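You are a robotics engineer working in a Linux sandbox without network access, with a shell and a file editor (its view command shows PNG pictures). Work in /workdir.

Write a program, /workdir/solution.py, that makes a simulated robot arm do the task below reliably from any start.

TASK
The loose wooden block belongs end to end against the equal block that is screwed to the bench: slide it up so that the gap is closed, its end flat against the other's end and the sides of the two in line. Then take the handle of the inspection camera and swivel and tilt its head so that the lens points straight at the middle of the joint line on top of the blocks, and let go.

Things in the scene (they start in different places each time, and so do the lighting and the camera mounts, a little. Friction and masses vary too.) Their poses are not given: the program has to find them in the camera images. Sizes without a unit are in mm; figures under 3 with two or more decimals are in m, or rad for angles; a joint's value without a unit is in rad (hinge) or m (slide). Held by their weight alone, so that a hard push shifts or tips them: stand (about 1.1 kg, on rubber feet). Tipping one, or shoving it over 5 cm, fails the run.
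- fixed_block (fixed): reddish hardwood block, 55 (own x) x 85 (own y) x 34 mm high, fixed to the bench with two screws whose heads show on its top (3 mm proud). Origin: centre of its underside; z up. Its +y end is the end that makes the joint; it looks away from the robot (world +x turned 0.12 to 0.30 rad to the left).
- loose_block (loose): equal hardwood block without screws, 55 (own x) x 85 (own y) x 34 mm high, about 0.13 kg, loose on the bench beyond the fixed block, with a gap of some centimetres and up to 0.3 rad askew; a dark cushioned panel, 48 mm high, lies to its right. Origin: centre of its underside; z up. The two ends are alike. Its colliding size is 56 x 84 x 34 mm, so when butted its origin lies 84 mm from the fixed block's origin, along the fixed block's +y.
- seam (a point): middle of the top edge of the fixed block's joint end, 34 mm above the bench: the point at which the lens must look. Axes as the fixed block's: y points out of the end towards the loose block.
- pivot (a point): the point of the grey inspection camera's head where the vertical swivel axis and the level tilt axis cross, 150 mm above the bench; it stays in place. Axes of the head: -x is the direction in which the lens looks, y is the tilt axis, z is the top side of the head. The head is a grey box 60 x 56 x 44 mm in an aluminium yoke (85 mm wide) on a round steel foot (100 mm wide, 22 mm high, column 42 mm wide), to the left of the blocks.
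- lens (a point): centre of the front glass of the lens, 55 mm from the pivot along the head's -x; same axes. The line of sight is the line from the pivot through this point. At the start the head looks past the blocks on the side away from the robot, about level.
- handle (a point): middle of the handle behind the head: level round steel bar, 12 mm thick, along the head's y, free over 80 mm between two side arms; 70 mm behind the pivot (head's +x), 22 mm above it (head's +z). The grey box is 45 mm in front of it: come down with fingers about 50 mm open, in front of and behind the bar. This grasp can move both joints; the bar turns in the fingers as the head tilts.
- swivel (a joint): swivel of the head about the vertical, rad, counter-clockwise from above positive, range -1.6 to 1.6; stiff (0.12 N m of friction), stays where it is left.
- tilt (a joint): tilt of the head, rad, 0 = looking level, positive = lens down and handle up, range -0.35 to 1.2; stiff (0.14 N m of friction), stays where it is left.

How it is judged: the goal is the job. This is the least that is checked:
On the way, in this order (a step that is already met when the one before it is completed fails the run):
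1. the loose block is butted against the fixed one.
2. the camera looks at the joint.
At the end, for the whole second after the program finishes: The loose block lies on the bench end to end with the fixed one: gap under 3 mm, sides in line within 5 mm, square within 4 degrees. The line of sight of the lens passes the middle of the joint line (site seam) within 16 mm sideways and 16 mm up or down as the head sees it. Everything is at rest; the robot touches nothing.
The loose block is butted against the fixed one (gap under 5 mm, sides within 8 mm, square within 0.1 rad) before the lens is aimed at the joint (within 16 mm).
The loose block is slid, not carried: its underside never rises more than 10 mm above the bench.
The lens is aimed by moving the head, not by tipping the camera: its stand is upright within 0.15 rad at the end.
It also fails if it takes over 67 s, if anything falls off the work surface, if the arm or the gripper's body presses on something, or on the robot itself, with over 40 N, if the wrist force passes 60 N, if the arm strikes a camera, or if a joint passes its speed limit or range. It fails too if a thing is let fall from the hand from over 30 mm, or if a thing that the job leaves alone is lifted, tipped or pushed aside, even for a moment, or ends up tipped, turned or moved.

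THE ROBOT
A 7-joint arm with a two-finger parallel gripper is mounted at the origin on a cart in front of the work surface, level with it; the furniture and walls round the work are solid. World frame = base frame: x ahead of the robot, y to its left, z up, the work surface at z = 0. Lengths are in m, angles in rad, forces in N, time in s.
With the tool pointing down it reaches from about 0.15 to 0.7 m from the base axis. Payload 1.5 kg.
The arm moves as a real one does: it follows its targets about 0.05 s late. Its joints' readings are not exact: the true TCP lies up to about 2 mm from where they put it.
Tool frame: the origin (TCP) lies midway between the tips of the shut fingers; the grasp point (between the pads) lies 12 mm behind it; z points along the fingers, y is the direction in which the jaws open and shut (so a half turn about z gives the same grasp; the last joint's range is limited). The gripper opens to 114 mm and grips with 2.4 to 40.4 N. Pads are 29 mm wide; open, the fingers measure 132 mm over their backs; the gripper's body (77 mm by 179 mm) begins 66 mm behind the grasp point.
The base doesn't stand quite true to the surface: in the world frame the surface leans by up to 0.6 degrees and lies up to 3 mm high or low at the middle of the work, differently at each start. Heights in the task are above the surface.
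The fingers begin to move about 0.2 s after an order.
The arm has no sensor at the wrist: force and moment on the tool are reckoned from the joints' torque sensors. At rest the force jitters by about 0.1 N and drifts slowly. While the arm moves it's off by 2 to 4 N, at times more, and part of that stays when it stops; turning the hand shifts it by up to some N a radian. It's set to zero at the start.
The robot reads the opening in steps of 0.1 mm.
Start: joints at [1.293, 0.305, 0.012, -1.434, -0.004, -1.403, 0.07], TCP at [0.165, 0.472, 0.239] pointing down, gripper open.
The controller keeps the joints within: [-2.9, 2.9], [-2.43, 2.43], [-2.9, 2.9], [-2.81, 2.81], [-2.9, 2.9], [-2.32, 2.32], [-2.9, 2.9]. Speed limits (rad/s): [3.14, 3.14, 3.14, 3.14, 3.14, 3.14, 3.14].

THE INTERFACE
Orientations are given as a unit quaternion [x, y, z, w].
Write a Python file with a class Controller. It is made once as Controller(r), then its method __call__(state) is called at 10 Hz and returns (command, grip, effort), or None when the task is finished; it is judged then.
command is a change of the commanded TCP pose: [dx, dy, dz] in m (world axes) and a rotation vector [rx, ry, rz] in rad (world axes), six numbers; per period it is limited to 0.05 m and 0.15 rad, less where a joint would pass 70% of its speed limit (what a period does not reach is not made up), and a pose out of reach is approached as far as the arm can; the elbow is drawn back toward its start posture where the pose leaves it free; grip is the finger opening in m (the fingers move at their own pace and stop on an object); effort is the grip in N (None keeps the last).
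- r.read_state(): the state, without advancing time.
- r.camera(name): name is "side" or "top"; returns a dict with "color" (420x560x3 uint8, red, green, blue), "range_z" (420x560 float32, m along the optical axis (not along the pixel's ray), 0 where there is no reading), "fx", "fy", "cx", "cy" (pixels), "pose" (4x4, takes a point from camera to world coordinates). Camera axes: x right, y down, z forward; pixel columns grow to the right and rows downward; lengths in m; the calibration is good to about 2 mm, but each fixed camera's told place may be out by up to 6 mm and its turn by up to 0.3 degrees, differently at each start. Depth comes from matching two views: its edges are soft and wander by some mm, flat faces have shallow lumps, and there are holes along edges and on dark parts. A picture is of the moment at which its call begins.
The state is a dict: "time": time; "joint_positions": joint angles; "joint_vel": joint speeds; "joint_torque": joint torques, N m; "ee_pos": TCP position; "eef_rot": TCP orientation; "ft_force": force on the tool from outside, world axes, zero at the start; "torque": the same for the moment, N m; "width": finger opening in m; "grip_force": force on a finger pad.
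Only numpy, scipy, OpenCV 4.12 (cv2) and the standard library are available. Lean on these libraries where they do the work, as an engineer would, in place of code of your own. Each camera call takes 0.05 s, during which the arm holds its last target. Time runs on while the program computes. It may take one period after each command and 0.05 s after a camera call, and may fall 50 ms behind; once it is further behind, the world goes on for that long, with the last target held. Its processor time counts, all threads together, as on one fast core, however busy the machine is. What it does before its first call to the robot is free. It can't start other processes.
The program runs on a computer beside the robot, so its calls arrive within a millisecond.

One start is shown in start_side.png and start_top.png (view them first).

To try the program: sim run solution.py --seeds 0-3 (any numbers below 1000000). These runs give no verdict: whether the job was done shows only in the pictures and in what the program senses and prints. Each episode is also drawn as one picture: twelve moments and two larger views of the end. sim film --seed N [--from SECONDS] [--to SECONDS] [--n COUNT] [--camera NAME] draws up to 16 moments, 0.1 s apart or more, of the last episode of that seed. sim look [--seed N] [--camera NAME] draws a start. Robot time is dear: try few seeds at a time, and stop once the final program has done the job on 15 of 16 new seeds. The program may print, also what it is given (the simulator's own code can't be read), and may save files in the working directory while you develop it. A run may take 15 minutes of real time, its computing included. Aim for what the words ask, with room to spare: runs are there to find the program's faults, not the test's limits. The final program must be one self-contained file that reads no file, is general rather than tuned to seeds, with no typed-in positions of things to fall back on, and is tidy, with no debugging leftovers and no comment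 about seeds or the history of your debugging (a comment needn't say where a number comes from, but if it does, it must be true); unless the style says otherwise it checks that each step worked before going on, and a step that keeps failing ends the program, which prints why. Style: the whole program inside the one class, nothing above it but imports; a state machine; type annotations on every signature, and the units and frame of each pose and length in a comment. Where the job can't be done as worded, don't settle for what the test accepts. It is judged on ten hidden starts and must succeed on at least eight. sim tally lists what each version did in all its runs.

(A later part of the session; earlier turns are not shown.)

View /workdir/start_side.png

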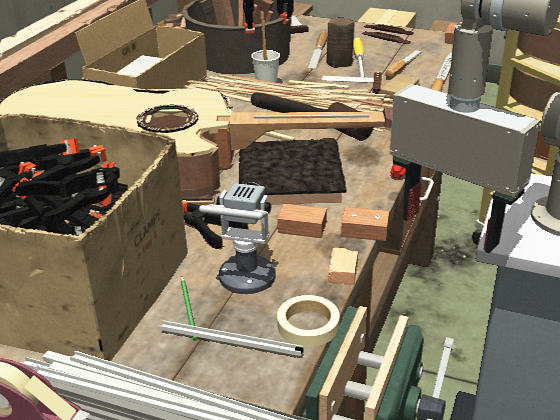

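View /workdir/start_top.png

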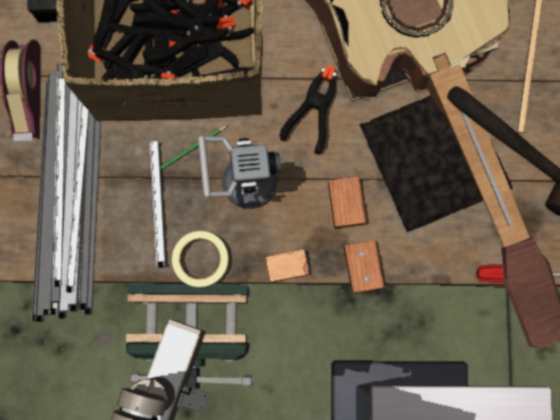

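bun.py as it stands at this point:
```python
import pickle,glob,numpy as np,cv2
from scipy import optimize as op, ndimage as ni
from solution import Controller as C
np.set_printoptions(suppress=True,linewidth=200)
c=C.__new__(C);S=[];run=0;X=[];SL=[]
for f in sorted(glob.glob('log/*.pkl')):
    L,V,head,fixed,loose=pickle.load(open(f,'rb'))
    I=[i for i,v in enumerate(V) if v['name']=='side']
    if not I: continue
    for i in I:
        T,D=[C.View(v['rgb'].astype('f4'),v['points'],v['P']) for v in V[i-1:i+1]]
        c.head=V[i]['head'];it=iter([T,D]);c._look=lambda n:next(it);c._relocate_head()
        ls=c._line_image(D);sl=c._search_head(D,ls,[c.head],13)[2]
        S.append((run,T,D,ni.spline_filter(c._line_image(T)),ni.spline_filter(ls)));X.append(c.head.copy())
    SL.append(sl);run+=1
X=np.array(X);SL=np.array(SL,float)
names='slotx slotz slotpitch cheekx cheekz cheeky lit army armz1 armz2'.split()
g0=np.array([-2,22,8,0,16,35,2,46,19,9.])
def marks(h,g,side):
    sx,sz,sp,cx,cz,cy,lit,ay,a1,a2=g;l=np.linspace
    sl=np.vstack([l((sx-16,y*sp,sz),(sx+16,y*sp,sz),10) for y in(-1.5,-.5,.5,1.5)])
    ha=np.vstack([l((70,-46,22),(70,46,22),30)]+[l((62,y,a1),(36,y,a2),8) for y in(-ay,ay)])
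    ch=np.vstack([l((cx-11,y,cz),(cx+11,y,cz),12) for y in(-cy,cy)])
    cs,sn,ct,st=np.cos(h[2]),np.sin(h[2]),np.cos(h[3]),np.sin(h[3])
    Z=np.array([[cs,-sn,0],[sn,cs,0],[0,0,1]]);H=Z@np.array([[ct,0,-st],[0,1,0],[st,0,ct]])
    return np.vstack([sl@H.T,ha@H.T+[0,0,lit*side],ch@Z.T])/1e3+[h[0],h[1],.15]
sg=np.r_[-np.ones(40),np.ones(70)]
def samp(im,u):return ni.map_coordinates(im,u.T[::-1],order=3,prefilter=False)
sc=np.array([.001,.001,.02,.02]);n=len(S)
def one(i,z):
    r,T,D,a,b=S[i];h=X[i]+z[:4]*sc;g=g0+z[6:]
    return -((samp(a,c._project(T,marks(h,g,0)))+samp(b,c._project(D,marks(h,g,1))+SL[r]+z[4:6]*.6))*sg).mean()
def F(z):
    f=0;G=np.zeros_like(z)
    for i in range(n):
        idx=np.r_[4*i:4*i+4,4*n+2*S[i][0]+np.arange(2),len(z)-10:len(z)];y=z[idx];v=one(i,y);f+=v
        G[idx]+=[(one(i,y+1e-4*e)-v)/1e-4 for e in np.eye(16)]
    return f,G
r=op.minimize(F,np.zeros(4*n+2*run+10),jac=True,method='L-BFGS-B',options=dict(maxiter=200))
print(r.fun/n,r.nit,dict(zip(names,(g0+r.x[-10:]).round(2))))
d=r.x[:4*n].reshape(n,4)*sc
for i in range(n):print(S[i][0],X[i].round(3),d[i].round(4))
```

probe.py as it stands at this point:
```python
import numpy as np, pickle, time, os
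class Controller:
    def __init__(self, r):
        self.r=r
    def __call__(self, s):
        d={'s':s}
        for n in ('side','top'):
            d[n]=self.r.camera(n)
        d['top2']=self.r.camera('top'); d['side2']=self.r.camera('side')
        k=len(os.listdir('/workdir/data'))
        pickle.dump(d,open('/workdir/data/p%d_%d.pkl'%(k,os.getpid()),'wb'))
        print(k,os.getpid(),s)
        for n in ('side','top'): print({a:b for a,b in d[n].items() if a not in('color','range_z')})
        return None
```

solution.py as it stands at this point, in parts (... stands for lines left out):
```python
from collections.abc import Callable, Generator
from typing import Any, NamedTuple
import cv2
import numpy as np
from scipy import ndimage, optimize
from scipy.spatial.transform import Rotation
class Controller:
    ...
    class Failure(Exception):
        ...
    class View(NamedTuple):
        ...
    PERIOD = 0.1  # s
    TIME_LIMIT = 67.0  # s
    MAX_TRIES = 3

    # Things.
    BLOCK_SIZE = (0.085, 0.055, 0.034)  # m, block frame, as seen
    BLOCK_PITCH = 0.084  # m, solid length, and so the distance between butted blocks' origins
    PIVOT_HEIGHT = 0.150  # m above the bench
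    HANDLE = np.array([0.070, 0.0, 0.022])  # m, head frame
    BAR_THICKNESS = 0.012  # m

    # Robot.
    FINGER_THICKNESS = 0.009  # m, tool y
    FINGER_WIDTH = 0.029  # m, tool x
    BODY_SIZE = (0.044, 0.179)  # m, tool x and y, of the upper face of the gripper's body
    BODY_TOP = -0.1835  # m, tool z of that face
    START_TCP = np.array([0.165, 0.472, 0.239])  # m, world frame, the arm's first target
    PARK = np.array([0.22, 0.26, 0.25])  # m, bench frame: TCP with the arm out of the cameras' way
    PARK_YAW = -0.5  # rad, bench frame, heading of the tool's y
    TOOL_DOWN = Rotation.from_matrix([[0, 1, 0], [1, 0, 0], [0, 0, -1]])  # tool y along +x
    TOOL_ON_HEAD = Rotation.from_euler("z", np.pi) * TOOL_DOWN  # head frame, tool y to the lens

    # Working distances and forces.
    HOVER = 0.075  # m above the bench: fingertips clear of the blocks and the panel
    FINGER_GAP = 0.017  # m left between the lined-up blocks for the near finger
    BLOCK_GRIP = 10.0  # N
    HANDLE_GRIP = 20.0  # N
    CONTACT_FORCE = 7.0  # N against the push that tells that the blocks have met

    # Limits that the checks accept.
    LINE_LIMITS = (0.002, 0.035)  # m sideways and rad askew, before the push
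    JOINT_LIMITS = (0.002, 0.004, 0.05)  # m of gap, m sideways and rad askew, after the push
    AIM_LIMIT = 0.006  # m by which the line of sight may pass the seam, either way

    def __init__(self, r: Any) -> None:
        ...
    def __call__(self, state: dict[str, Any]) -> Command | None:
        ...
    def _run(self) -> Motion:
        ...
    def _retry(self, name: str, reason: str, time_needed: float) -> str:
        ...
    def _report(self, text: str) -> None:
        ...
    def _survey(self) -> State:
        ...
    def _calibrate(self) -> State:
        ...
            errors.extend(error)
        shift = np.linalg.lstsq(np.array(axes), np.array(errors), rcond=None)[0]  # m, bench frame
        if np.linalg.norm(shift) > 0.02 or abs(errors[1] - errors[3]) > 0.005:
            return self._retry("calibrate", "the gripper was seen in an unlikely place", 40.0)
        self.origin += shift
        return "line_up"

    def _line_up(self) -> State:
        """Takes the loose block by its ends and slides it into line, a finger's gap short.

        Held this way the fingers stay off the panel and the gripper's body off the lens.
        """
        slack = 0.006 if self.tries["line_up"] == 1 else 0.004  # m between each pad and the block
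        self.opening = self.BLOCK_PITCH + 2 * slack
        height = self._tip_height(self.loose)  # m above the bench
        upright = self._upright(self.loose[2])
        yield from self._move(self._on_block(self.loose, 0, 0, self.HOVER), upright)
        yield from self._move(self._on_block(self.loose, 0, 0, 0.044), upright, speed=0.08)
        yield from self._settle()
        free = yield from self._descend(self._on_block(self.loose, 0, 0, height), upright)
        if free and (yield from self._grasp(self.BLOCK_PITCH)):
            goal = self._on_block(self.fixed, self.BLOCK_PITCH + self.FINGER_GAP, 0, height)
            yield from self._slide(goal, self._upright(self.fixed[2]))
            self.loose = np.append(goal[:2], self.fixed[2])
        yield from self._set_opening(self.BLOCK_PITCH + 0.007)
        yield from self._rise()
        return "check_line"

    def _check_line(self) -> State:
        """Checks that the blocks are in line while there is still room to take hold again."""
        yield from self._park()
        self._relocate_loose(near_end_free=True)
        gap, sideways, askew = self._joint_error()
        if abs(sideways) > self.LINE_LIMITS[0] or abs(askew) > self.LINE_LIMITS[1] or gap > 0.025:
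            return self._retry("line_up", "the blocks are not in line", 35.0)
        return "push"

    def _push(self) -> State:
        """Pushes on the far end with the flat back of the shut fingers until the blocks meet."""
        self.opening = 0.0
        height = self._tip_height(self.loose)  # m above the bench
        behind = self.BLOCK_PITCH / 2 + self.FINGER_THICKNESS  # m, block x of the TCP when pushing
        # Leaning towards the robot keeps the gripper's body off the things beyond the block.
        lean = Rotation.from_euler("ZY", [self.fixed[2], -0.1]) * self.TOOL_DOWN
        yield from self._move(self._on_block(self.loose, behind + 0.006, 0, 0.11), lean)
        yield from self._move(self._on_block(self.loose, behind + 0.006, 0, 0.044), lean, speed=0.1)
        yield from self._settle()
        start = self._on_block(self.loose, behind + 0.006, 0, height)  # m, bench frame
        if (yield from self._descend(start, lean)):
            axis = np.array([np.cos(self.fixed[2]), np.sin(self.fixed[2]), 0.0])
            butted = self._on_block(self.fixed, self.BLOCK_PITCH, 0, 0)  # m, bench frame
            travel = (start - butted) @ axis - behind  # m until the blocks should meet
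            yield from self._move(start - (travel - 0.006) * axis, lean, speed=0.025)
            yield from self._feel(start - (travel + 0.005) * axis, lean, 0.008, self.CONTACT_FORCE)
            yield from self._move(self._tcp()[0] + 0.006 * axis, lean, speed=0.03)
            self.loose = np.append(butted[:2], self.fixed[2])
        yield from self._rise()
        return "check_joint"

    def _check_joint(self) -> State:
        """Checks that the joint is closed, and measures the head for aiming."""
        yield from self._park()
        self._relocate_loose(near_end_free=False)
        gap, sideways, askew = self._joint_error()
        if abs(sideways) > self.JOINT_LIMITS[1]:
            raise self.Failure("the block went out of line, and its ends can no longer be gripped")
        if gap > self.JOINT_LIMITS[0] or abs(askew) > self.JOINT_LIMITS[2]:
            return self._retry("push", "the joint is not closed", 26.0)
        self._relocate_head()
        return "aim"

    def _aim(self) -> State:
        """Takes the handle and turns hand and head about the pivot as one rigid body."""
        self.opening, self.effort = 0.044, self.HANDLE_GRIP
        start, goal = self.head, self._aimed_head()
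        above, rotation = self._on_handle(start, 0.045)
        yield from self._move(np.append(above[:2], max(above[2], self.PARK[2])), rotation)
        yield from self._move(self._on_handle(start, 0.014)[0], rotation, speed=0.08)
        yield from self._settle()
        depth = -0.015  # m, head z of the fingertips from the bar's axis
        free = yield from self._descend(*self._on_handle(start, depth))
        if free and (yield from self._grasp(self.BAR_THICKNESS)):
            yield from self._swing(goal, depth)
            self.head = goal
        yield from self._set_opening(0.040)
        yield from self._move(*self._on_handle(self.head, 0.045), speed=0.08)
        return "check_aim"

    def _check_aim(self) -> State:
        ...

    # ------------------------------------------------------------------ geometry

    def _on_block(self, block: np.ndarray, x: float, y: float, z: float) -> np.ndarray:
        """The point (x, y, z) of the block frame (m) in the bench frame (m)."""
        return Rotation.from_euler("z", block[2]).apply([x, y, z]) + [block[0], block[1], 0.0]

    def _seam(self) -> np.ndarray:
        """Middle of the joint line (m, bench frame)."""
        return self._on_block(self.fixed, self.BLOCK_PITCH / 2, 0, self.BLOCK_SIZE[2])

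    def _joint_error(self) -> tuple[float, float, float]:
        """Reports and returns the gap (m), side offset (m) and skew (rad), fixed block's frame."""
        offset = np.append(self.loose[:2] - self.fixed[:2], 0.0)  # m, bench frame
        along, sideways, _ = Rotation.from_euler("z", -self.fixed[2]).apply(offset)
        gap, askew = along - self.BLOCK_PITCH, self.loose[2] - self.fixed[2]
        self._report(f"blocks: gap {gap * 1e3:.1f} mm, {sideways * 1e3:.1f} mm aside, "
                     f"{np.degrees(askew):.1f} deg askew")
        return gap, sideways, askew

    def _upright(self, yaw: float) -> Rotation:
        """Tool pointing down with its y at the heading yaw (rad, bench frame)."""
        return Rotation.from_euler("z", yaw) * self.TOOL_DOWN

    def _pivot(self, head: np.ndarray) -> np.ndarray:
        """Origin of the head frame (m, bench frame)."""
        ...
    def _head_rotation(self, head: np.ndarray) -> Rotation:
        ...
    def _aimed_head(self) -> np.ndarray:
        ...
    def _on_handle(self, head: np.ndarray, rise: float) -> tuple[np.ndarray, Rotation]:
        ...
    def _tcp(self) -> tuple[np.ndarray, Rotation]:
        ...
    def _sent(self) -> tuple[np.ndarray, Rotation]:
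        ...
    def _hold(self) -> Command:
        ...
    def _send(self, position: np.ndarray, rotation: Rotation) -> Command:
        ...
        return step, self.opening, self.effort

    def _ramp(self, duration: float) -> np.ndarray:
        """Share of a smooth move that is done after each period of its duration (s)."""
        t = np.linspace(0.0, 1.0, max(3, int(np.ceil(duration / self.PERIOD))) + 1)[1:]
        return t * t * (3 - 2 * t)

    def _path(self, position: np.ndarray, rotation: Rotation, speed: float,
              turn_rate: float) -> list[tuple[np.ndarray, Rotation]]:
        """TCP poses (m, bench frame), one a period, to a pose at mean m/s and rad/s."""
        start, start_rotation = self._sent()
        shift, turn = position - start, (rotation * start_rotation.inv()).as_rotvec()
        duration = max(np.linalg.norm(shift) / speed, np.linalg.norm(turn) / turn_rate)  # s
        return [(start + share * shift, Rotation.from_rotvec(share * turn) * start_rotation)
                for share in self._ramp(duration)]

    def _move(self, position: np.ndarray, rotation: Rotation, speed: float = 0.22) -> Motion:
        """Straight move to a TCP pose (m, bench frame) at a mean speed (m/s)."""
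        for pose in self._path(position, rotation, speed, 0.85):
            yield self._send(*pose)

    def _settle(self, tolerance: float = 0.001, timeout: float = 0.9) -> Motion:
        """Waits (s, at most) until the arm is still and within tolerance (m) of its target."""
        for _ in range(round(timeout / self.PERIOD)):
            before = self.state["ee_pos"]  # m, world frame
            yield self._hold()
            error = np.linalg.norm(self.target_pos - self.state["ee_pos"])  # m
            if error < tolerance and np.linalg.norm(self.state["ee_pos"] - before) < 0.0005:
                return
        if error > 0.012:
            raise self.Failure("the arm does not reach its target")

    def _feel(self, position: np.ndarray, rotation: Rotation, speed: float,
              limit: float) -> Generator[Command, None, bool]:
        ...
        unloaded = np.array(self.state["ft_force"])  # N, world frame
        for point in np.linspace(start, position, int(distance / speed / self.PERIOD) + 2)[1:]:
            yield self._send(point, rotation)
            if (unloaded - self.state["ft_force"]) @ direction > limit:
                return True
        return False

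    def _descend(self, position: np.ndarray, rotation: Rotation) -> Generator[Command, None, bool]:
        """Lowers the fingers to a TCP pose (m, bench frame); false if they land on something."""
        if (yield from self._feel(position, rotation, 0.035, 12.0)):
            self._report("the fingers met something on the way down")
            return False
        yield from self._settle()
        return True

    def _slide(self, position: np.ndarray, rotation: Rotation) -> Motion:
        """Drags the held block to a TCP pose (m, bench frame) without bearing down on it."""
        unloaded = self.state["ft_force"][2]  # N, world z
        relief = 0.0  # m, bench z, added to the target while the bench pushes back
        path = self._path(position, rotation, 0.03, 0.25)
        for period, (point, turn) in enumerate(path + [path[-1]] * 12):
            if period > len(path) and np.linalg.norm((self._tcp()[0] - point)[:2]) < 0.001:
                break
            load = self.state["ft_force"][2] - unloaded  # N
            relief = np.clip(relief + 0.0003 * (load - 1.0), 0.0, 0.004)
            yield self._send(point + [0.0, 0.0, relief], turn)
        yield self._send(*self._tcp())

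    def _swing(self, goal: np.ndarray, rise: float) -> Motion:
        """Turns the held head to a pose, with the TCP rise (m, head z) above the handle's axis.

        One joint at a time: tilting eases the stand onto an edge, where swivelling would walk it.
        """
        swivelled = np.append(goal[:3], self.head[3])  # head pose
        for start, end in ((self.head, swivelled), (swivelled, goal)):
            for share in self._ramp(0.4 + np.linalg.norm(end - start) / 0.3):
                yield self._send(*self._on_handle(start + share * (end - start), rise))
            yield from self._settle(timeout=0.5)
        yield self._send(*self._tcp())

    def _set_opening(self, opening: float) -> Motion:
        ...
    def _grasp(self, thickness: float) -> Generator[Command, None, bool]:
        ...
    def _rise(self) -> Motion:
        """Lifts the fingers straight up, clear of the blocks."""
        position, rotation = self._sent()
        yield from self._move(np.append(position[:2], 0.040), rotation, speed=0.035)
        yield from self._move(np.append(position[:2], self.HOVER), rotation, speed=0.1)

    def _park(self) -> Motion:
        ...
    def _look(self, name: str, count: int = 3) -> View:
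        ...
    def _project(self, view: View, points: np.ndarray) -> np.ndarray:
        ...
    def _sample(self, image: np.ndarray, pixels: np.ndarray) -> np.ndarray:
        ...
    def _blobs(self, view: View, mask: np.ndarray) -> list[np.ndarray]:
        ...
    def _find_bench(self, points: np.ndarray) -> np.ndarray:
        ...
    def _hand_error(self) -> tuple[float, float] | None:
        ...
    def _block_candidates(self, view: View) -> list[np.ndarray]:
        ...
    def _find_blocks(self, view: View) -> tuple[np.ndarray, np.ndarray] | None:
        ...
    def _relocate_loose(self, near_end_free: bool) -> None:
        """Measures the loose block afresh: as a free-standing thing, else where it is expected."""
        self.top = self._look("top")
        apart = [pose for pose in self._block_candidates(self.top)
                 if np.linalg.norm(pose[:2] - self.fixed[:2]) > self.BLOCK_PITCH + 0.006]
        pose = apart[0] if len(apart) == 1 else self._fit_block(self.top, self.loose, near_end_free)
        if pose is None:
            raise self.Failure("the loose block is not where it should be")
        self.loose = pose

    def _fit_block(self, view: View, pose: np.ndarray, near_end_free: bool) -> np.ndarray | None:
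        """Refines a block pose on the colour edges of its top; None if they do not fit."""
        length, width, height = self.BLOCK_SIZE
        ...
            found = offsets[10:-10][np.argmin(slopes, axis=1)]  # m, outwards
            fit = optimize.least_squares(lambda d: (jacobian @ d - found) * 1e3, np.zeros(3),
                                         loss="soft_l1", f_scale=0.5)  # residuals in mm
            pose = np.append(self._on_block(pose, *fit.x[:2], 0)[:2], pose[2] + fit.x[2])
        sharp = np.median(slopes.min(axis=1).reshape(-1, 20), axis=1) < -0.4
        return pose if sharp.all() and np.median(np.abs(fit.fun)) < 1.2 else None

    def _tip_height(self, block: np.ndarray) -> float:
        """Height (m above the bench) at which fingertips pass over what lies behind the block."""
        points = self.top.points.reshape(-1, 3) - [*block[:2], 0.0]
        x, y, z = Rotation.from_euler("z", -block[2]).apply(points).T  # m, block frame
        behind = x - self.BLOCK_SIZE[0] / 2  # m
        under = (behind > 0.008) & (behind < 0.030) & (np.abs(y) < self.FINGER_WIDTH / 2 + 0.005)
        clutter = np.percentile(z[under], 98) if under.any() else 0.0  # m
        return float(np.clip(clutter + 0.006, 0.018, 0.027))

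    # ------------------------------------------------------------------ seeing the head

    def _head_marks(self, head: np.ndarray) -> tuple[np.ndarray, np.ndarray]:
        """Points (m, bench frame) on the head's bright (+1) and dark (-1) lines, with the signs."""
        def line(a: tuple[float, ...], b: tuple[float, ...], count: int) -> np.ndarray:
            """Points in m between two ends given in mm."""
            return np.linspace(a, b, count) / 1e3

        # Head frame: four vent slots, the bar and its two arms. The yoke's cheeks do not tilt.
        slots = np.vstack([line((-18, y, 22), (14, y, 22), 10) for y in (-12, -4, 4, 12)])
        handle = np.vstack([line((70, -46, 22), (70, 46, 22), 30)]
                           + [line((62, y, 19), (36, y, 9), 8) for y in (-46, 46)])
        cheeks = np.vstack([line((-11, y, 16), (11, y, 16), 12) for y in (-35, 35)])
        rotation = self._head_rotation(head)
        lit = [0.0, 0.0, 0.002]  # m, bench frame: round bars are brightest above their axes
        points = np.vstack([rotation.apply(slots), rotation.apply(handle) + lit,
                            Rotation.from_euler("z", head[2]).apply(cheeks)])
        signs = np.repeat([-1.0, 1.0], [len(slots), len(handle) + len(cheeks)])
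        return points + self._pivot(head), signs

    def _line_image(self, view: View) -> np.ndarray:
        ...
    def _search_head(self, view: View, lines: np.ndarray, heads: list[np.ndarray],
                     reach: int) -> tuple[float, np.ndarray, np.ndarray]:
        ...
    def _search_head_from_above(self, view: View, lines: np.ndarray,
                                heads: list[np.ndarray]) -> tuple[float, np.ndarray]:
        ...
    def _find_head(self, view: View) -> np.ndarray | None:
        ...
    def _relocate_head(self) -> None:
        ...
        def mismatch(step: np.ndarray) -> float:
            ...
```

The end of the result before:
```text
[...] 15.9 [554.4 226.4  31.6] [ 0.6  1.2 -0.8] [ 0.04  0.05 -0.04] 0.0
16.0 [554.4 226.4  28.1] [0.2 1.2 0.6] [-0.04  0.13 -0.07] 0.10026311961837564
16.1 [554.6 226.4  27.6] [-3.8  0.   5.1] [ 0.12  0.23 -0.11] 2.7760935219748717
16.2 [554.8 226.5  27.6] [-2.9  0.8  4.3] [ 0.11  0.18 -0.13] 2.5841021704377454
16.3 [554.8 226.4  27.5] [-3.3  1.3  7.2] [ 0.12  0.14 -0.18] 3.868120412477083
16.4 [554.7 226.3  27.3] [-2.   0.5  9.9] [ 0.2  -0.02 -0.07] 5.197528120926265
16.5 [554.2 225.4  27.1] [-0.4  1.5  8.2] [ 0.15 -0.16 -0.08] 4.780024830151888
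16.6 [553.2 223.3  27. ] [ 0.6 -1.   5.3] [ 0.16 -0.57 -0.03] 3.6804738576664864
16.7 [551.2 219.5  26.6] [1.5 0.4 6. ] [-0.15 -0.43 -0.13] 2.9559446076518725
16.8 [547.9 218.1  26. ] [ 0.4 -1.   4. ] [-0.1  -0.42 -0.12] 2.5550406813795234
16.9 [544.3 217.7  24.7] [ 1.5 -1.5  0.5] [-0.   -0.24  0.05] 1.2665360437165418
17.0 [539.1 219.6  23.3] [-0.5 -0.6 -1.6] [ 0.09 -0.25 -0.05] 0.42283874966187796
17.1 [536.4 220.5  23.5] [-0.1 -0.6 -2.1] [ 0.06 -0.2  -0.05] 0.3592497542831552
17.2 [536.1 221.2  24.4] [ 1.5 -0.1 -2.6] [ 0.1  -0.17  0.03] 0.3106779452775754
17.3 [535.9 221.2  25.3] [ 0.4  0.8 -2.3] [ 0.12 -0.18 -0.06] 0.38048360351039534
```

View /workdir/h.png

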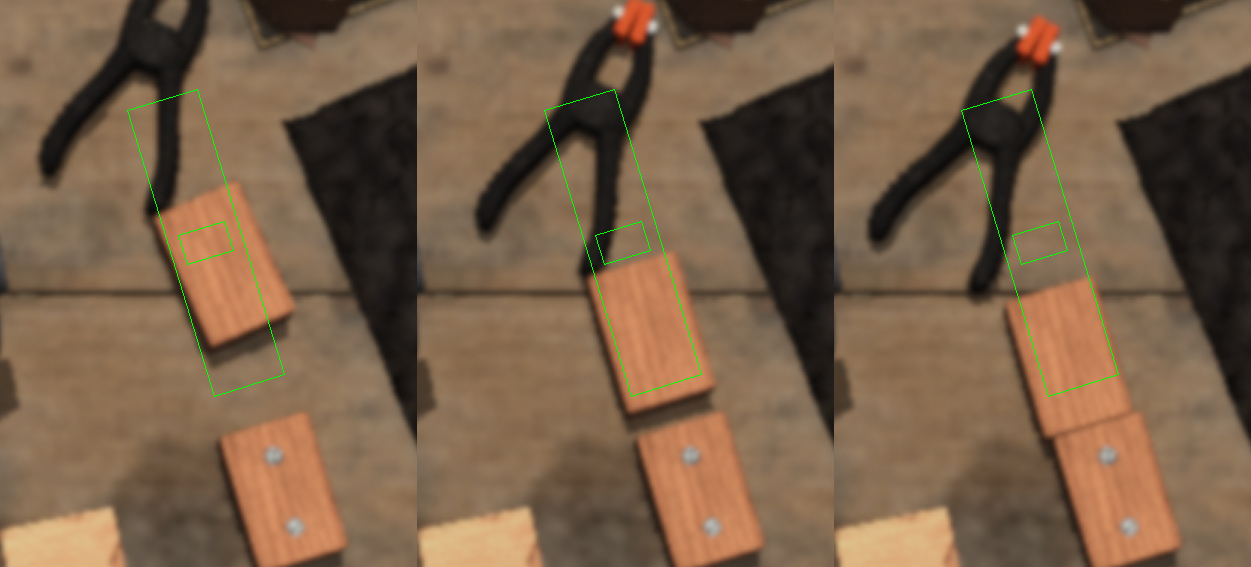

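```bash
cd /workdir; cat > kn.py <<'E'
import pickle,glob,numpy as np,cv2
from scipy import ndimage as ni
from solution import Controller as C
c=C.__new__(C);A=[];E=[]
for f in sorted(glob.glob('log/*.pkl')):
    L,V,head,fixed,loose=pickle.load(open(f,'rb'))
    I=[i for i,v in enumerate(V) if v['name']=='side']
    for i in (I[:1]+I[-1:]):
        T,D=[C.View(v['rgb'].astype('f4'),v['points'],v['P']) for v in V[i-1:i+1]]
        c.head=V[i]['head'];it=iter([T,D]);c._look=lambda n:next(it);c._relocate_head();h=c.head
        sl=c._search_head(D,c._line_image(D),[h],13)[2]
        H=c._head_rotation(h);p=c._pivot(h);ax=H.apply([0,1,0]);cam=-np.linalg.solve(D.projection[:,:3],D.projection[:,3]);w=np.cross(cam-p,ax);w/=np.linalg.norm(w);w*=np.sign(w[2])
        o=np.arange(-.016,.016,.0002)
        def cen(c0,ys,rs):
            u=c._project(D,c0+ys[:,None,None]*ax+o[None,:,None]*w)+sl
            g=np.linalg.norm([ni.gaussian_filter1d(c._sample(ch,u),3,axis=1,order=1) for ch in cv2.split(D.rgb)],axis=0).mean(0)
            return max((np.sqrt(np.interp(m-r,o,g)*np.interp(m+r,o,g)),m,r) for m in np.arange(-.004,.004,.0001) for r in rs)
        k=cen(p,np.linspace(.041,.045,5),np.arange(.008,.012,.0002));b=cen(p+H.apply(c.HANDLE),np.linspace(-.04,.04,40),[.0058,.006,.0062])
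        lever=np.cross(-ax,H.apply(c.HANDLE))@w
        print(f[4:13],'%.2f knob %.1f r %.1f bar %.1f  dtilt %.3f'%(h[3],k[1]*1e3,k[2]*1e3,b[1]*1e3,(b[1]-k[1])/lever));E.append((b[1]-k[1])/lever)
        W,Y=np.mgrid[.05:-.045:-.00025,-.06:.06:.00025];u=(c._project(D,p+Y[...,None]*ax+W[...,None]*w)+sl).astype('f4')
        im=cv2.remap(D.rgb[...,::-1].astype('u1'),u,None,cv2.INTER_CUBIC);wb=H.apply(c.HANDLE)@w
        for v,col in((k[1]-k[2],(0,255,0)),(k[1]+k[2],(0,255,0)),(wb+b[1]-.006,(0,0,255)),(wb+b[1]+.006,(0,0,255))): y=int((.05-v)/.00025);cv2.line(im,(0,y),(480,y),col)
        A.append(im)
print('start',np.mean(E[::2]),np.std(E[::2]),'end',np.mean(E[1::2]),np.std(E[1::2]))
cv2.imwrite('h.png',np.vstack([np.hstack(A[0:8:2]),np.hstack(A[1:8:2])]))
E
python3 kn.py
```

View /workdir/h.png

```text
3594_1725 0.07 knob -0.2 r 8.2 bar -1.8  dtilt -0.022
3594_1725 0.47 knob -0.4 r 8.6 bar -2.0  dtilt -0.022
3719_1983 -0.02 knob -0.8 r 9.0 bar -2.2  dtilt -0.020
3719_1983 0.55 knob -0.2 r 8.8 bar -2.2  dtilt -0.027
3739_1817 0.06 knob 2.0 r 8.4 bar 1.6  dtilt -0.006
3739_1817 0.49 knob -0.2 r 8.6 bar -1.2  dtilt -0.014
3796_2069 0.14 knob 2.2 r 8.0 bar -1.2  dtilt -0.047
3796_2069 0.57 knob -0.0 r 8.6 bar -2.2  dtilt -0.030
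3863_1782 0.17 knob 0.6 r 8.4 bar -1.0  dtilt -0.022
3863_1782 0.52 knob -0.0 r 8.6 bar -1.8  dtilt -0.025
3929_1982 0.04 knob 0.2 r 8.8 bar -1.0  dtilt -0.017
3929_1982 0.53 knob -0.4 r 8.6 bar -2.4  dtilt -0.027
3938_1793 -0.07 knob 1.0 r 9.0 bar -0.8  dtilt -0.026
3938_1793 0.48 knob -0.2 r 9.0 bar -2.0  dtilt -0.025
3996_1945 0.17 knob 0.4 r 8.4 bar -1.0  dtilt -0.019
3996_1945 0.53 knob -1.2 r 8.8 bar -2.8  dtilt -0.022
4024_1874 0.13 knob 2.8 r 8.6 bar 1.8  dtilt -0.014
4024_1874 0.50 knob 0.6 r 8.8 bar -1.6  dtilt -0.030
4091_1797 0.11 knob 1.8 r 8.0 bar -1.6  dtilt -0.047
4091_1797 0.46 knob 1.8 r 10.6 bar -1.8  dtilt -0.049
start -0.02401170943357129 0.01262172066545277 end -0.027104799144179164 0.00870788646519628
```

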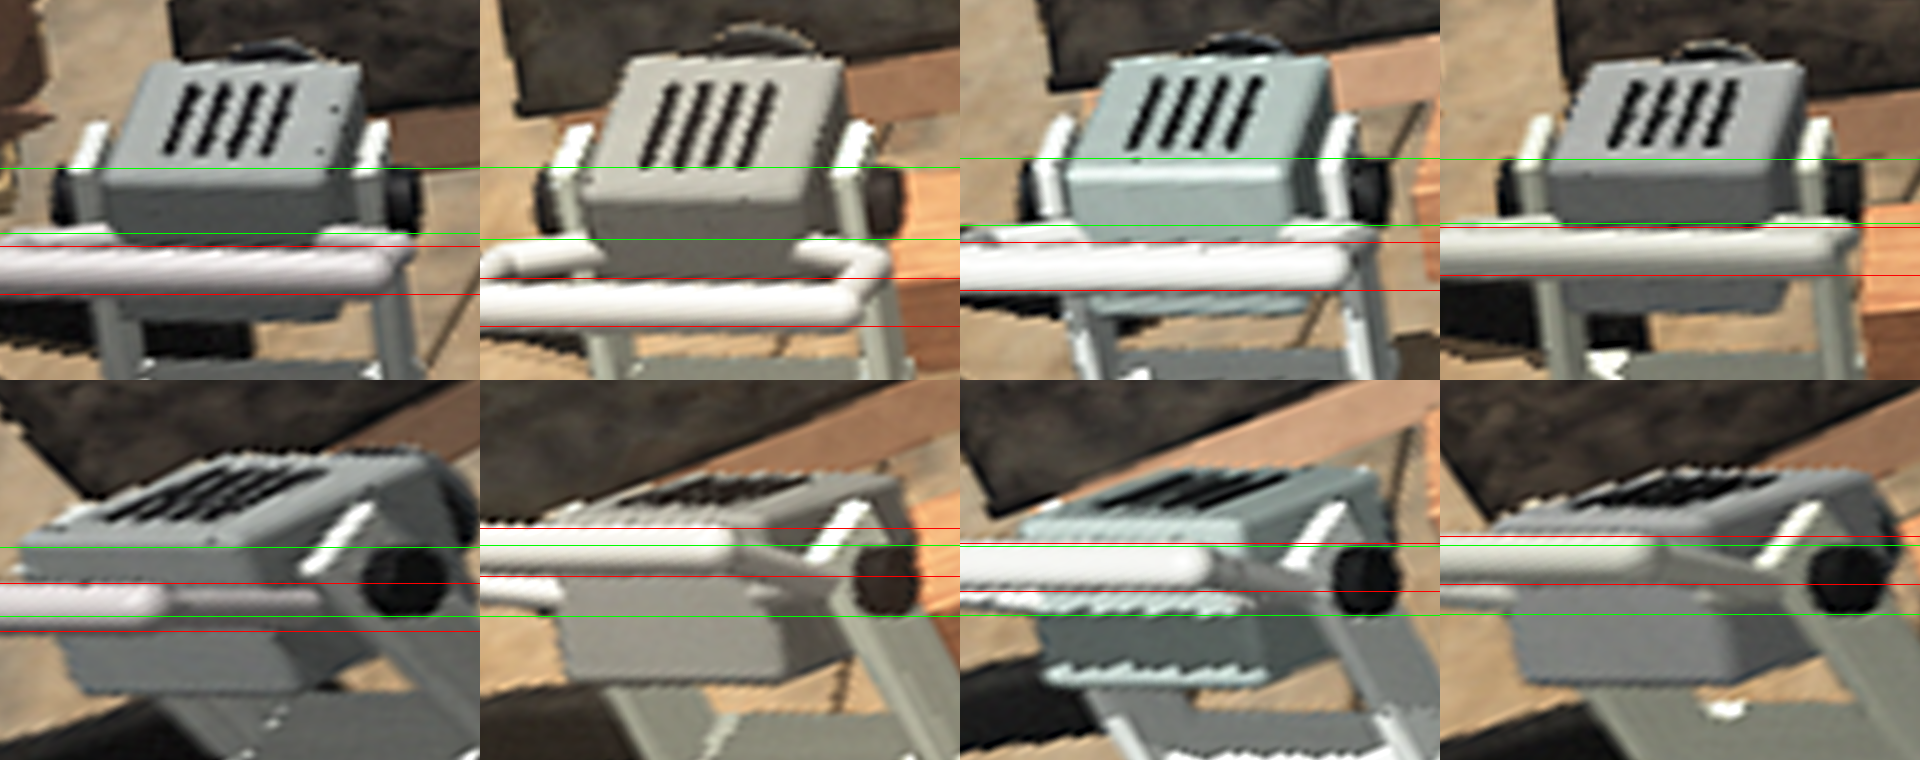

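```bash
cd /workdir; sed -e 's/g0=np.array(\[-2,22,8,0,16,35,2,/g0=np.array([-2,22,8,0,16,35,3.7,/' -e 's/    return f,G/    G[-10+3]=0;G[-10+6]=0\n    return f,G/' -e 's/lit\*side/lit/' bun.py > bun2.py; OMP_NUM_THREADS=1 python3 bun2.py | head -6
cat ed.py - > e3.py <<'E'
between('    def _line_up(','    def _check_line(','''    def _line_up(self) -> State:
        """Takes the loose block by its ends and slides it into line, a finger's gap short.

        Held this way the fingers stay off the panel and the gripper's body off the lens.
        """
        roomy = self._joint_error()[0] > 0.028
        slack = 0.007 if roomy else 0.004  # m between each pad and the block
        self.opening = self.BLOCK_PITCH + 2 * slack
        # Starting a little short makes the shutting fingers draw the block off what lies behind it.
        start = np.append(self._on_block(self.loose, -0.001, 0, 0)[:2], self.loose[2])
        goal = np.append(self._on_block(self.fixed, self.BLOCK_PITCH + self.FINGER_GAP, 0, 0)[:2],
                         self.fixed[2])
        route = self._route(start, goal)
        side = self._clear_side(route[::3], np.arange(-0.028, 0.011, 0.002))  # m, block y
        upright = self._upright(start[2])
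        free = yield from self._lower(self._on_block(start, 0, side, self.TIP_HEIGHT), upright)
        if free and (yield from self._grasp(self.BLOCK_PITCH)):
            yield from self._slide([(self._on_block(pose, 0, side, self.TIP_HEIGHT),
                                     self._upright(pose[2])) for pose in route])
            self.loose = goal
            yield from self._set_opening(self.BLOCK_PITCH + 0.007)
        else:
            yield from self._set_opening(self.BLOCK_PITCH + 2 * slack)
        yield from self._rise()
        return "check_line"

''')
between('    def _push(','    def _check_joint(','''    def _push(self) -> State:
        """Pushes on the block's far end with the far pad until the blocks meet.

        The hand is wide open and leans, so that the near finger passes over the fixed block.
        """
        self.opening = 0.112
        lean = Rotation.from_euler("ZY", [self.fixed[2], 0.25]) * self.TOOL_DOWN
        pad = lean.apply([0.0, self.opening / 2, 0.0])  # m, bench frame, TCP to the far pad's tip
        side = self._clear_side([self.loose], np.arange(-0.008, 0.009, 0.002))  # m, block y
        end = self.BLOCK_PITCH / 2  # m, block x
        start = self._on_block(self.loose, end + 0.006, side, self.TIP_HEIGHT) - pad  # m, bench
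        if (yield from self._lower(start, lean)):
            axis = np.array([np.cos(self.fixed[2]), np.sin(self.fixed[2]), 0.0])
            butted = self._on_block(self.fixed, self.BLOCK_PITCH, 0, 0)  # m, bench frame
            travel = (start + pad - butted) @ axis - end  # m until the blocks should meet
            yield from self._move(start - (travel - 0.006) * axis, lean, speed=0.02)
            yield from self._feel(start - (travel + 0.005) * axis, lean, 0.008, self.CONTACT_FORCE)
            yield from self._move(self._tcp()[0] + 0.008 * axis, lean, speed=0.02)
            self.loose = np.append(butted[:2], self.fixed[2])
        yield from self._rise()
        return "check_joint"

''')
rep('''    def _upright(''','''    def _route(self, start: np.ndarray, goal: np.ndarray) -> list[np.ndarray]:
        """Block poses, one a period: straight out of the clutter first, then aside and round."""
        x, y, _ = self._in_block(start, np.append(goal[:2], 0.0))  # m, block frame
        turn = goal[2] - start[2]  # rad
        duration = max(np.hypot(x, y) / 0.025, abs(y) / 0.012, abs(turn) / 0.15, 0.8)  # s
        return [np.append(self._on_block(start, s * x, s ** 3 * y, 0)[:2], start[2] + s ** 3 * turn)
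                for s in self._ramp(duration)]

    def _upright(''')
rep('''    def _seam(''','''    def _in_block(self, block: np.ndarray, points: np.ndarray) -> np.ndarray:
        """Points of the bench frame (m) in the block frame (m)."""
        return (points - [*block[:2], 0.0]) @ Rotation.from_euler("z", block[2]).as_matrix()

    def _seam(''')
between('        """Reports and returns the gap','    def _route(','''        """Gap (m), side offset (m) and skew (rad) of the loose block in the fixed one's frame."""
        along, sideways, _ = self._in_block(self.fixed, np.append(self.loose[:2], 0.0))
        return along - self.BLOCK_PITCH, sideways, self.loose[2] - self.fixed[2]

''')
rep('''        self.loose = pose
''','''        self.loose = pose
        gap, sideways, askew = self._joint_error()
        self._report(f"blocks: gap {gap * 1e3:.1f} mm, {sideways * 1e3:.1f} mm aside, "
                     f"{np.degrees(askew):.1f} deg askew")
''')
between('    def _tip_height(','    # ------------------------------------------------------------------ seeing the head','''    def _clear_side(self, route: list[np.ndarray], sides: np.ndarray) -> float:
        """Which of the sides (m, block y) best keeps the fingers off the clutter along a route."""
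        height = self.top.points[..., 2]  # m
        clutter = self.top.points[ndimage.binary_opening((height > 0.012) & (height < 0.09))]
        clutter = clutter[np.linalg.norm(clutter[:, :2] - self.loose[:2], axis=1) < 0.15]
        for block in (self.fixed, self.loose):
            beyond = np.abs(self._in_block(block, clutter)) - np.array(self.BLOCK_SIZE) / 2  # m
            clutter = clutter[beyond[:, :2].max(axis=1) > 0.008]
        x, y, _ = np.vstack([self._in_block(pose, clutter) for pose in route]).T  # m, block frame
        along = np.maximum(np.abs(x) - self.BLOCK_PITCH / 2 - self.FINGER_THICKNESS - 0.009, 0.0)
        across = np.maximum(np.abs(y - sides[:, None]) - self.FINGER_WIDTH / 2, 0.0)
        room = np.hypot(along, across).min(axis=1, initial=0.012)  # m; more room is of no use
        if room.max() < 0.001:
            raise self.Failure("there is no room for a finger behind the loose block")
        return sides[np.argmax(room - 0.05 * np.abs(sides))]

''')
between('    def _path(','    def _settle(','''    def _move(self, position: np.ndarray, rotation: Rotation, speed: float = 0.22) -> Motion:
        """Straight move to a TCP pose (m, bench frame) at a mean speed (m/s)."""
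        start, start_rotation = self._sent()
        shift, turn = position - start, (rotation * start_rotation.inv()).as_rotvec()
        duration = max(np.linalg.norm(shift) / speed, np.linalg.norm(turn) / self.TURN_RATE)  # s
        for share in self._ramp(duration):
            yield self._send(start + share * shift,
                             Rotation.from_rotvec(share * turn) * start_rotation)

''')
between('    def _descend(','    def _swing(','''    def _descend(self, position: np.ndarray, rotation: Rotation) -> Generator[Command, None, bool]:
        """Lowers the fingers to a TCP pose (m, bench frame); false if they land on something."""
        yield from self._settle()
        if (yield from self._feel(position, rotation, 0.03, self.CONTACT_FORCE)):
            self._report("the fingers met something on the way down")
            return False
        yield from self._settle()
        return True

    def _lower(self, position: np.ndarray, rotation: Rotation) -> Generator[Command, None, bool]:
        """Comes down on a TCP pose (m, bench frame) by the blocks; false if the way is barred."""
        yield from self._move(position + [0.0, 0.0, self.HOVER], rotation)
        yield from self._move(position + [0.0, 0.0, self.STAND_OFF], rotation, speed=0.08)
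        return (yield from self._descend(position, rotation))

    def _slide(self, path: list[tuple[np.ndarray, Rotation]]) -> Motion:
        """Drags the held block along TCP poses (m, bench frame) without bearing down on it."""
        unloaded = self.state["ft_force"][2]  # N, world z
        relief = 0.0  # m, bench z, added to the target while the bench pushes back
        for period, (point, rotation) in enumerate(path + [path[-1]] * 12):
            if period > len(path) and np.linalg.norm((self._tcp()[0] - point)[:2]) < 0.001:
                break
            load = self.state["ft_force"][2] - unloaded  # N
            relief = np.clip(relief + 0.0003 * (load - 1.0), 0.0, 0.004)
            yield self._send(point + [0.0, 0.0, relief], rotation)
        yield self._send(*self._tcp())  # leaves no strain to spring back on letting go

''')
rep('''            yield from self._settle(timeout=0.5)
        yield self._send(*self._tcp())
''','''            yield from self._settle(timeout=0.5)
        yield self._send(*self._tcp())  # leaves no strain to spring back on letting go
''')
rep('''speed=0.08)
        yield from self._settle()
        depth''','''speed=0.08)
        depth''')
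rep('''        yield from self._move(np.append(position[:2], 0.040), rotation, speed=0.035)
        yield from self._move(np.append(position[:2], self.HOVER), rotation, speed=0.1)
''','''        yield from self._move(position + [0.0, 0.0, self.STAND_OFF], rotation, speed=0.035)
        yield from self._move(position + [0.0, 0.0, self.HOVER], rotation, speed=0.1)
''')
rep('''    HOVER = 0.075  # m above the bench: fingertips clear of the blocks and the panel
''','''    TURN_RATE = 0.85  # rad/s, mean, in free moves
    TIP_HEIGHT = 0.018  # m above the bench, of the fingertips at work on the block
    STAND_OFF = 0.026  # m above that: clear of the blocks
    HOVER = 0.060  # m above that: clear of the panel too
''')
rep("CONTACT_FORCE = 7.0  # N against the push that tells that the blocks have met","CONTACT_FORCE = 6.0  # N against a slow move that tells of contact")
rep("lit = [0.0, 0.0, 0.002]","lit = [0.0, 0.0, 0.0037]")
open('solution.py','w').write(s)
E
python3 e3.py; python3 kn.py | tail -1
cat > pl.py <<'E'
import pickle,glob,numpy as np,cv2
from solution import Controller as C
A=[]
for f in sorted(glob.glob('log/*.pkl'))[:24]:
    L,V,head,fixed,loose=pickle.load(open(f,'rb'));v=V[0];c=C.__new__(C);c.top=C.View(v['rgb'].astype('f4'),v['points'],v['P']);c.fixed=fixed;c.loose=V[1]['loose']
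    goal=np.append(c._on_block(fixed,.101,0,0)[:2],fixed[2]);r=c._route(c.loose,goal);s=c._clear_side(r[::3],np.arange(-.028,.011,.002))
    x,y=np.mgrid[.66:.40:-.0007,.33:.11:-.0007];u=c._project(c.top,np.stack([x,y,0*x+.028],-1)).astype('f4')
    im=cv2.remap(v['rgb'][...,::-1].astype('u1'),u,None,cv2.INTER_CUBIC)
    for p,e,col in [(c.loose,.058,(0,255,0))]+[(p,.051,(255,200,0)) for p in r[5::5]]:
      for sg in(-1,1):
        q=np.array([c._on_block(p,sg*(e-a),s+b*.0145,0)[:2] for a,b in((0,1),(0,-1),(.009,-1),(.009,1))]);cv2.polylines(im,[(np.c_[.33-q[:,1],.66-q[:,0]]/.0007).astype('i4')],1,col)
    cv2.putText(im,f[-13:-4]+' %.0f'%(s*1e3),(5,20),0,.6,(255,255,255));A.append(im)
while len(A)%6:A.append(0*im)
cv2.imwrite('h.png',np.vstack([np.hstack(A[i:i+6]) for i in range(0,len(A),6)]))
E
python3 pl.py
```

View /workdir/h.png

```text
-93.13425510125444 70 {'slotx': np.float64(-1.84), 'slotz': np.float64(23.36), 'slotpitch': np.float64(7.99), 'cheekx': np.float64(0.0), 'cheekz': np.float64(16.83), 'cheeky': np.float64(35.08), 'lit': np.float64(3.7), 'army': np.float64(46.01), 'armz1': np.float64(19.19), 'armz2': np.float64(8.68)}
0 [0.506 0.373 1.768 0.069] [-0.0002 -0.     -0.0017 -0.0089]
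0 [0.506 0.373 1.068 0.451] [-0.0002 -0.0001 -0.0006  0.0047]
0 [0.506 0.373 1.067 0.465] [-0.0002 -0.0001 -0.0003  0.0022]
1 [ 0.474  0.386  1.657 -0.02 ] [-0.0002 -0.0001  0.0003 -0.009 ]
1 [0.474 0.386 1.23  0.547] [-0.0002 -0.0001  0.0026  0.0031]
start -0.004582922263470256 0.01270142768358438 end -0.012856735177533543 0.00948145042699922
```

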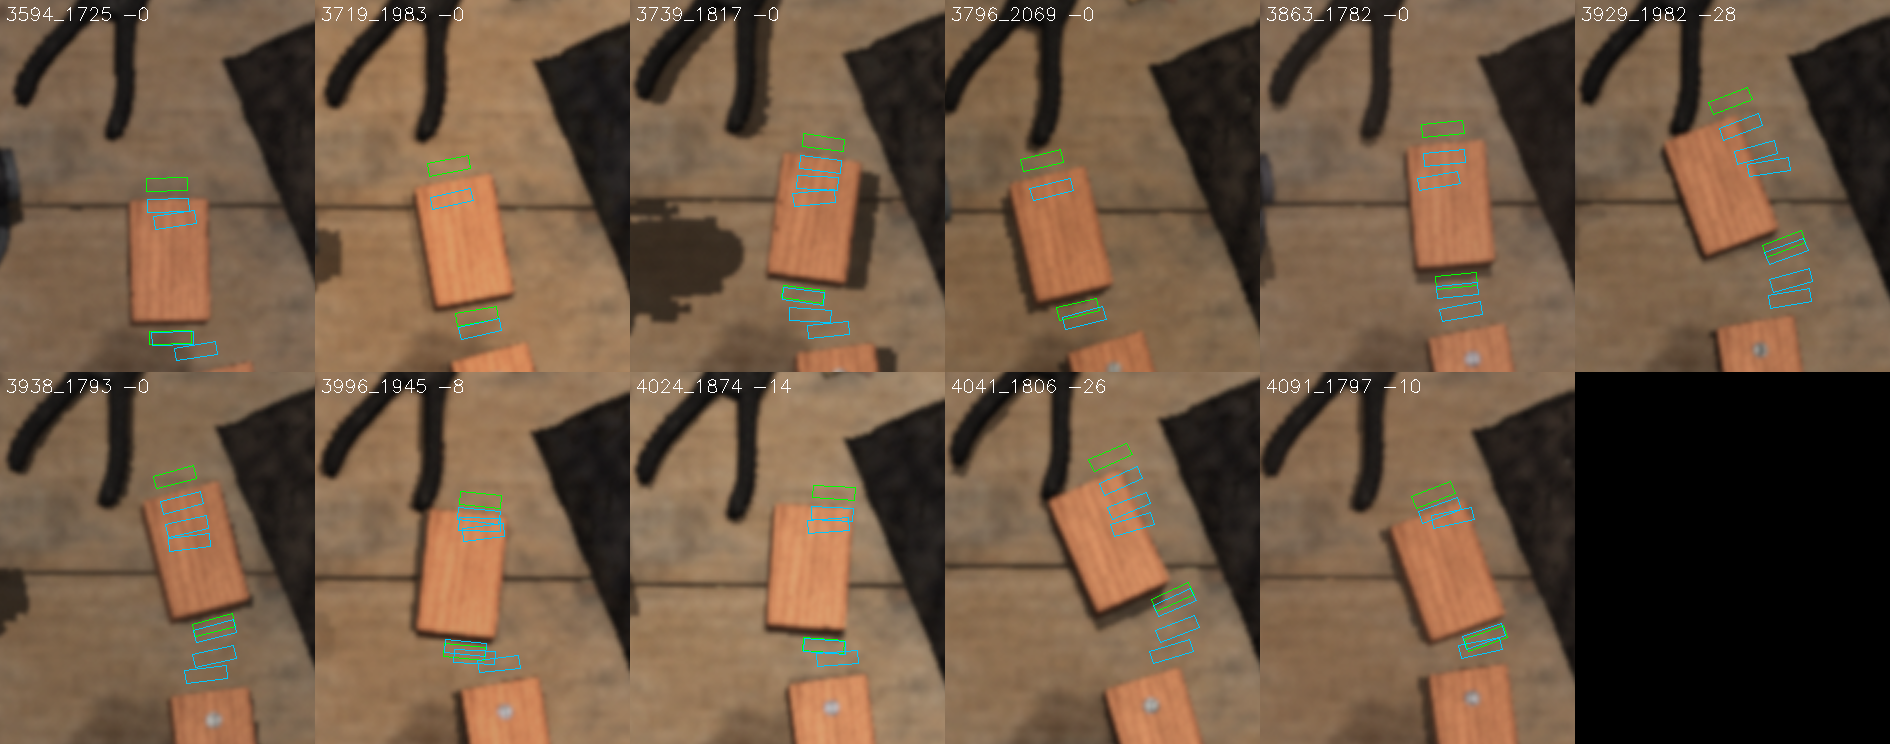

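```bash
cd /workdir; cat > dbg.py <<'E'
import pickle,glob,numpy as np,cv2
from scipy import ndimage
from solution import Controller as C
for f in sorted(glob.glob('log/*.pkl')):
    L,V,head,fixed,loose=pickle.load(open(f,'rb'));v=V[0];c=C.__new__(C);P=v['points'];lo=V[1]['loose']
    h=P[...,2];cl=P[ndimage.binary_opening((h>.012)&(h<.09))];out=[]
    for b in(fixed,lo):
        q=c._in_block(b,cl);d=(np.abs(q)-np.array(c.BLOCK_SIZE)/2)[:,:2].max(1);m=(d>.005)&(d<.016);
        out.append((np.histogram(d[m],np.arange(.005,.017,.002))[0],(q[m&(d>.008)][:2]*1e3).round().tolist()))
    print(f,*out)
E
python3 dbg.py
```

```text
log/3594_1725.pkl (array([8, 0, 0, 0, 0]), []) (array([7, 1, 0, 0, 0]), [])
log/3719_1983.pkl (array([16,  0,  0,  0,  0]), []) (array([14,  0,  0,  0,  0]), [])
log/3739_1817.pkl (array([15,  1,  0,  0,  0]), []) (array([17,  1,  0,  0,  8]), [[58.0, -42.0, 37.0], [58.0, -43.0, 41.0]])
log/3796_2069.pkl (array([0, 0, 0, 0, 0]), []) (array([17,  1,  0,  0,  0]), [])
log/3863_1782.pkl (array([10,  0,  0,  0,  0]), []) (array([4, 0, 0, 0, 0]), [[58.0, -43.0, 13.0]])
log/3929_1982.pkl (array([21,  3,  0,  0,  0]), []) (array([38, 13, 10, 10,  9]), [[58.0, 3.0, 24.0], [58.0, 1.0, 21.0]])
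log/3938_1793.pkl (array([2, 0, 0, 0, 0]), []) (array([ 6,  0,  0,  0, 18]), [[58.0, -41.0, 31.0], [57.0, -42.0, 35.0]])
log/3996_1945.pkl (array([7, 0, 0, 0, 0]), []) (array([17, 11,  7,  7, 13]), [[57.0, 33.0, 22.0], [58.0, 32.0, 21.0]])
log/4024_1874.pkl (array([30,  1,  0,  0,  0]), []) (array([29,  4,  0,  9, 27]), [[58.0, -41.0, 45.0], [57.0, -40.0, 41.0]])
log/4041_1806.pkl (array([3, 0, 0, 0, 0]), []) (array([19, 10,  8, 12, 11]), [[58.0, 13.0, 25.0], [58.0, 11.0, 24.0]])
log/4091_1797.pkl (array([3, 0, 0, 0, 0]), []) (array([32, 15,  1,  0,  0]), [[51.0, 14.0, 13.0], [-25.0, -36.0, 13.0]])
```

```bash
cd /workdir; cat ed.py - > e4.py <<'E'
rep("(height > 0.012) & (height < 0.09)","(height > 0.015) & (height < 0.09)")
rep("        for block in (self.fixed, self.loose):\n","        for block in (self.fixed, self.loose):  # their soft depth edges are not clutter\n")
rep("max(axis=1) > 0.008]","max(axis=1) > 0.010]")
rep("min(axis=1, initial=0.012)","min(axis=1, initial=0.013)")
rep("side = self._clear_side(route[::3], np.arange(-0.028, 0.011, 0.002))","side = self._clear_side(route[::3], 0.028)")
rep("np.arange(-0.008, 0.009, 0.002))","0.008)")
rep('''sides: np.ndarray) -> float:
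        """Which of the sides (m, block y) best keeps the fingers off the clutter along a route."""
''','''reach: float) -> float:
        """Offset (m, block y, within reach) that best keeps the hand clear along block poses."""
        to_pivot = min(self._in_block(pose, self._pivot(self.head))[1] for pose in route)  # m
        leftmost = np.clip(to_pivot - self.HEAD_KEEP_OUT - self.BODY_SIZE[0] / 2, 0.0, reach)  # m
        sides = np.arange(-reach, leftmost + 0.001, 0.002)  # m, block y
''')
rep("    BAR_THICKNESS","    HEAD_KEEP_OUT = 0.068  # m round the pivot: the lens and a margin\n    BAR_THICKNESS")
rep("0.0037]","0.0043]")
open('solution.py','w').write(s)
E
python3 e4.py; sed -i 's/np.arange(-.028,.011,.002))/.028)/; s/c.fixed=fixed;/c.fixed=fixed;c.head=V[1]["head"];/' pl.py; python3 kn.py | tail -1
python3 - <<'E'
s=open('/workdir/tail.txt').read()
s=s.replace("""    def _tip_height(s,b):
        h=super()._tip_height(b);print('tip',round(h,4));return h
""","""    def _clear_side(s,*a):
        h=super()._clear_side(*a);print('side',round(h,4));return h
""").replace("print('hand',e and np.round(e,4));","")
s=s.replace("            pickle.dump(","""            T=[v for v in s.V if v['name']=='top'];a,b=[v['rgb'].astype('f4').mean(2) for v in(T[0],T[-1])];o={}
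            for n,p,w in(('clamp',(.625,.28,.02),34),('panel',(.6,.16,.048),14),('tape',(.39,.47,.02),30),('scrap',(.36,.31,.025),22)):
                u=(T[0]['P']@np.r_[p,1]);x,y=(u[:2]/u[2]).astype(int)
                M=cv2.findTransformECC(a[y-w:y+w,x-w:x+w].copy(),b[y-w:y+w,x-w:x+w].copy(),np.eye(2,3,dtype='f4'),cv2.MOTION_TRANSLATION,(3,50,1e-4),None,1)[1];o[n]=round(float(np.hypot(*M[:,2])*1.75),1)
            print('moved mm',o)
            pickle.dump(""")
open('/workdir/tail.txt','w').write(s)
E
mv log log0; mkdir log; cat solution.py tail.txt > dev.py; sim run dev.py --seeds 7,9,1,5 | grep -v -e drawn -e printed | cut -c1-170
```

```text
start 0.00234997540344255 0.013625309454475125 end -0.007381902785235634 0.008387806823032654
seed 7: ran (38.82 s, 0.47 s of it while the program computed)
  peaks (forces smoothed over 0.04 s; joint_speed as a share of its limit): {'wrist_N': 6.66, 'joint_speed': 0.47}
    side -0.028
    grasp 0.084966 [0.3 1.7 2.8]
    [ 12.9 s] blocks: gap 17.8 mm, 0.3 mm aside, -0.5 deg askew
    side 0.0
    push False tcp along 0.0709 [ 5.1  2.1 -1.4]
    [ 22.1 s] blocks: gap 0.9 mm, 1.1 mm aside, -0.2 deg askew
    head [0.5119 0.3876 1.66   0.05  ] -> [0.5115 0.387  1.6841 0.0056] d [-0.0005 -0.0006  0.0241 -0.0444]
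    grasp 0.011526 [ 0.  -2.5  1.2]
    head [0.5115 0.387  1.1699 0.5306] -> [0.5135 0.3867 1.174  0.5377] d [ 0.0021 -0.0004  0.004   0.0072]
    [ 37.0 s] line of sight: 2.9 mm aside, 1.9 mm below
    [ 37.0 s] done
    log 3929_1982 [0.393 0.198 0.162] {'survey': 1, 'calibrate': 1, 'line_up': 1, 'check_line': 1, 'push': 1, 'check_joint': 1, 'aim': 1, 'check_aim': 1}
    moved mm {'clamp': 0.0, 'panel': 0.0, 'tape': 0.0, 'scrap': 0.0}
seed 9: ran (43.93 s, 0.07 s of it while the program computed)
  peaks (forces smoothed over 0.04 s; joint_speed as a share of its limit): {'wrist_N': 8.36, 'joint_speed': 0.48}
    side -0.026
    grasp 0.084966 [-1.3  0.  -0.8]
    [ 14.2 s] blocks: gap 17.0 mm, 0.5 mm aside, -0.8 deg askew
    side 0.0
    push True tcp along 0.0726 [ 7.6  4.  -3.3]
    [ 24.2 s] blocks: gap 2.1 mm, 1.3 mm aside, -0.3 deg askew
    [ 24.2 s] the joint is not closed; repeating push
    side 0.0
    push True tcp along 0.0726 [ 7.2  3.6 -3.7]
    [ 33.5 s] blocks: gap 2.2 mm, 1.2 mm aside, -0.5 deg askew
    [ 33.5 s] the joint is not closed; repeating push
    side 0.0
    push True tcp along 0.0726 [ 6.3  3.6 -3.5]
    [ 42.5 s] blocks: gap 2.1 mm, 1.3 mm aside, -0.3 deg askew
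    [ 42.5 s] giving up in state check_joint: the joint is not closed, after 3 tries
    log 4041_1806 [0.404 0.181 0.295] {'survey': 1, 'calibrate': 1, 'line_up': 1, 'check_line': 1, 'push': 3, 'check_joint': 3}
    moved mm {'clamp': 0.2, 'panel': 0.0, 'tape': 0.0, 'scrap': 0.0}
seed 1: ran (35.98 s, 0.43 s of it while the program computed)
  peaks (forces smoothed over 0.04 s; joint_speed as a share of its limit): {'wrist_N': 6.19, 'joint_speed': 0.47}
    side -0.0
    grasp 0.084966 [1.  1.9 0.9]
    [ 12.1 s] blocks: gap 16.0 mm, 0.1 mm aside, -0.5 deg askew
    side 0.0
    push True tcp along 0.0723 [ 8.   4.7 -2.5]
    [ 20.7 s] blocks: gap 0.9 mm, 0.6 mm aside, -0.1 deg askew
    head [0.4929 0.3812 1.72   0.05  ] -> [0.4927 0.3827 1.7503 0.1113] d [-0.0002  0.0015  0.0303  0.0613]
    grasp 0.011526 [-1.5  1.   0.6]
    head [0.4927 0.3827 1.1526 0.5742] -> [0.493  0.3814 1.1513 0.5829] d [ 0.0003 -0.0013 -0.0013  0.0087]
    [ 34.1 s] line of sight: 0.6 mm aside, 1.3 mm below
    [ 34.1 s] done
    log 3796_2069 [0.38  0.207 0.291] {'survey': 1, 'calibrate': 1, 'line_up': 1, 'check_line': 1, 'push': 1, 'check_joint': 1, 'aim': 1, 'check_aim': 1}
    moved mm {'clamp': 0.0, 'panel': 0.0, 'tape': 0.1, 'scrap': 0.0}
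seed 5: ran (37.88 s, 0.72 s of it while the program computed)
  peaks (forces smoothed over 0.04 s; joint_speed as a share of its limit): {'wrist_N': 7.45, 'joint_speed': 0.43}
    side -0.008
    grasp 0.084966 [ 0.6 -0.8 -0. ]
    [ 13.7 s] blocks: gap 16.1 mm, 0.5 mm aside, -0.7 deg askew
    side 0.0
    push True tcp along 0.0726 [ 8.4  2.2 -1.4]
    [ 22.9 s] blocks: gap 1.4 mm, 1.7 mm aside, -0.3 deg askew
    head [0.4719 0.3985 1.72   0.05  ] -> [0.4717 0.4    1.7151 0.1457] d [-0.0001  0.0014 -0.0049  0.0957]
    grasp 0.011526 [ 1.7 -1.7  2.3]
    head [0.4717 0.4    1.4174 0.5238] -> [0.4724 0.3997 1.4208 0.5395] d [ 0.0007 -0.0002  0.0033  0.0156]
    [ 36.0 s] line of sight: 1.4 mm aside, 3.6 mm below
    [ 36.0 s] done
    log 3996_1945 [0.4   0.195 0.168] {'survey': 1, 'calibrate': 1, 'line_up': 1, 'check_line': 1, 'push': 1, 'check_joint': 1, 'aim': 1, 'check_aim': 1}
    moved mm {'clamp': 0.0, 'panel': 0.0, 'tape': 0.2, 'scrap': 0.7}
4 run
```

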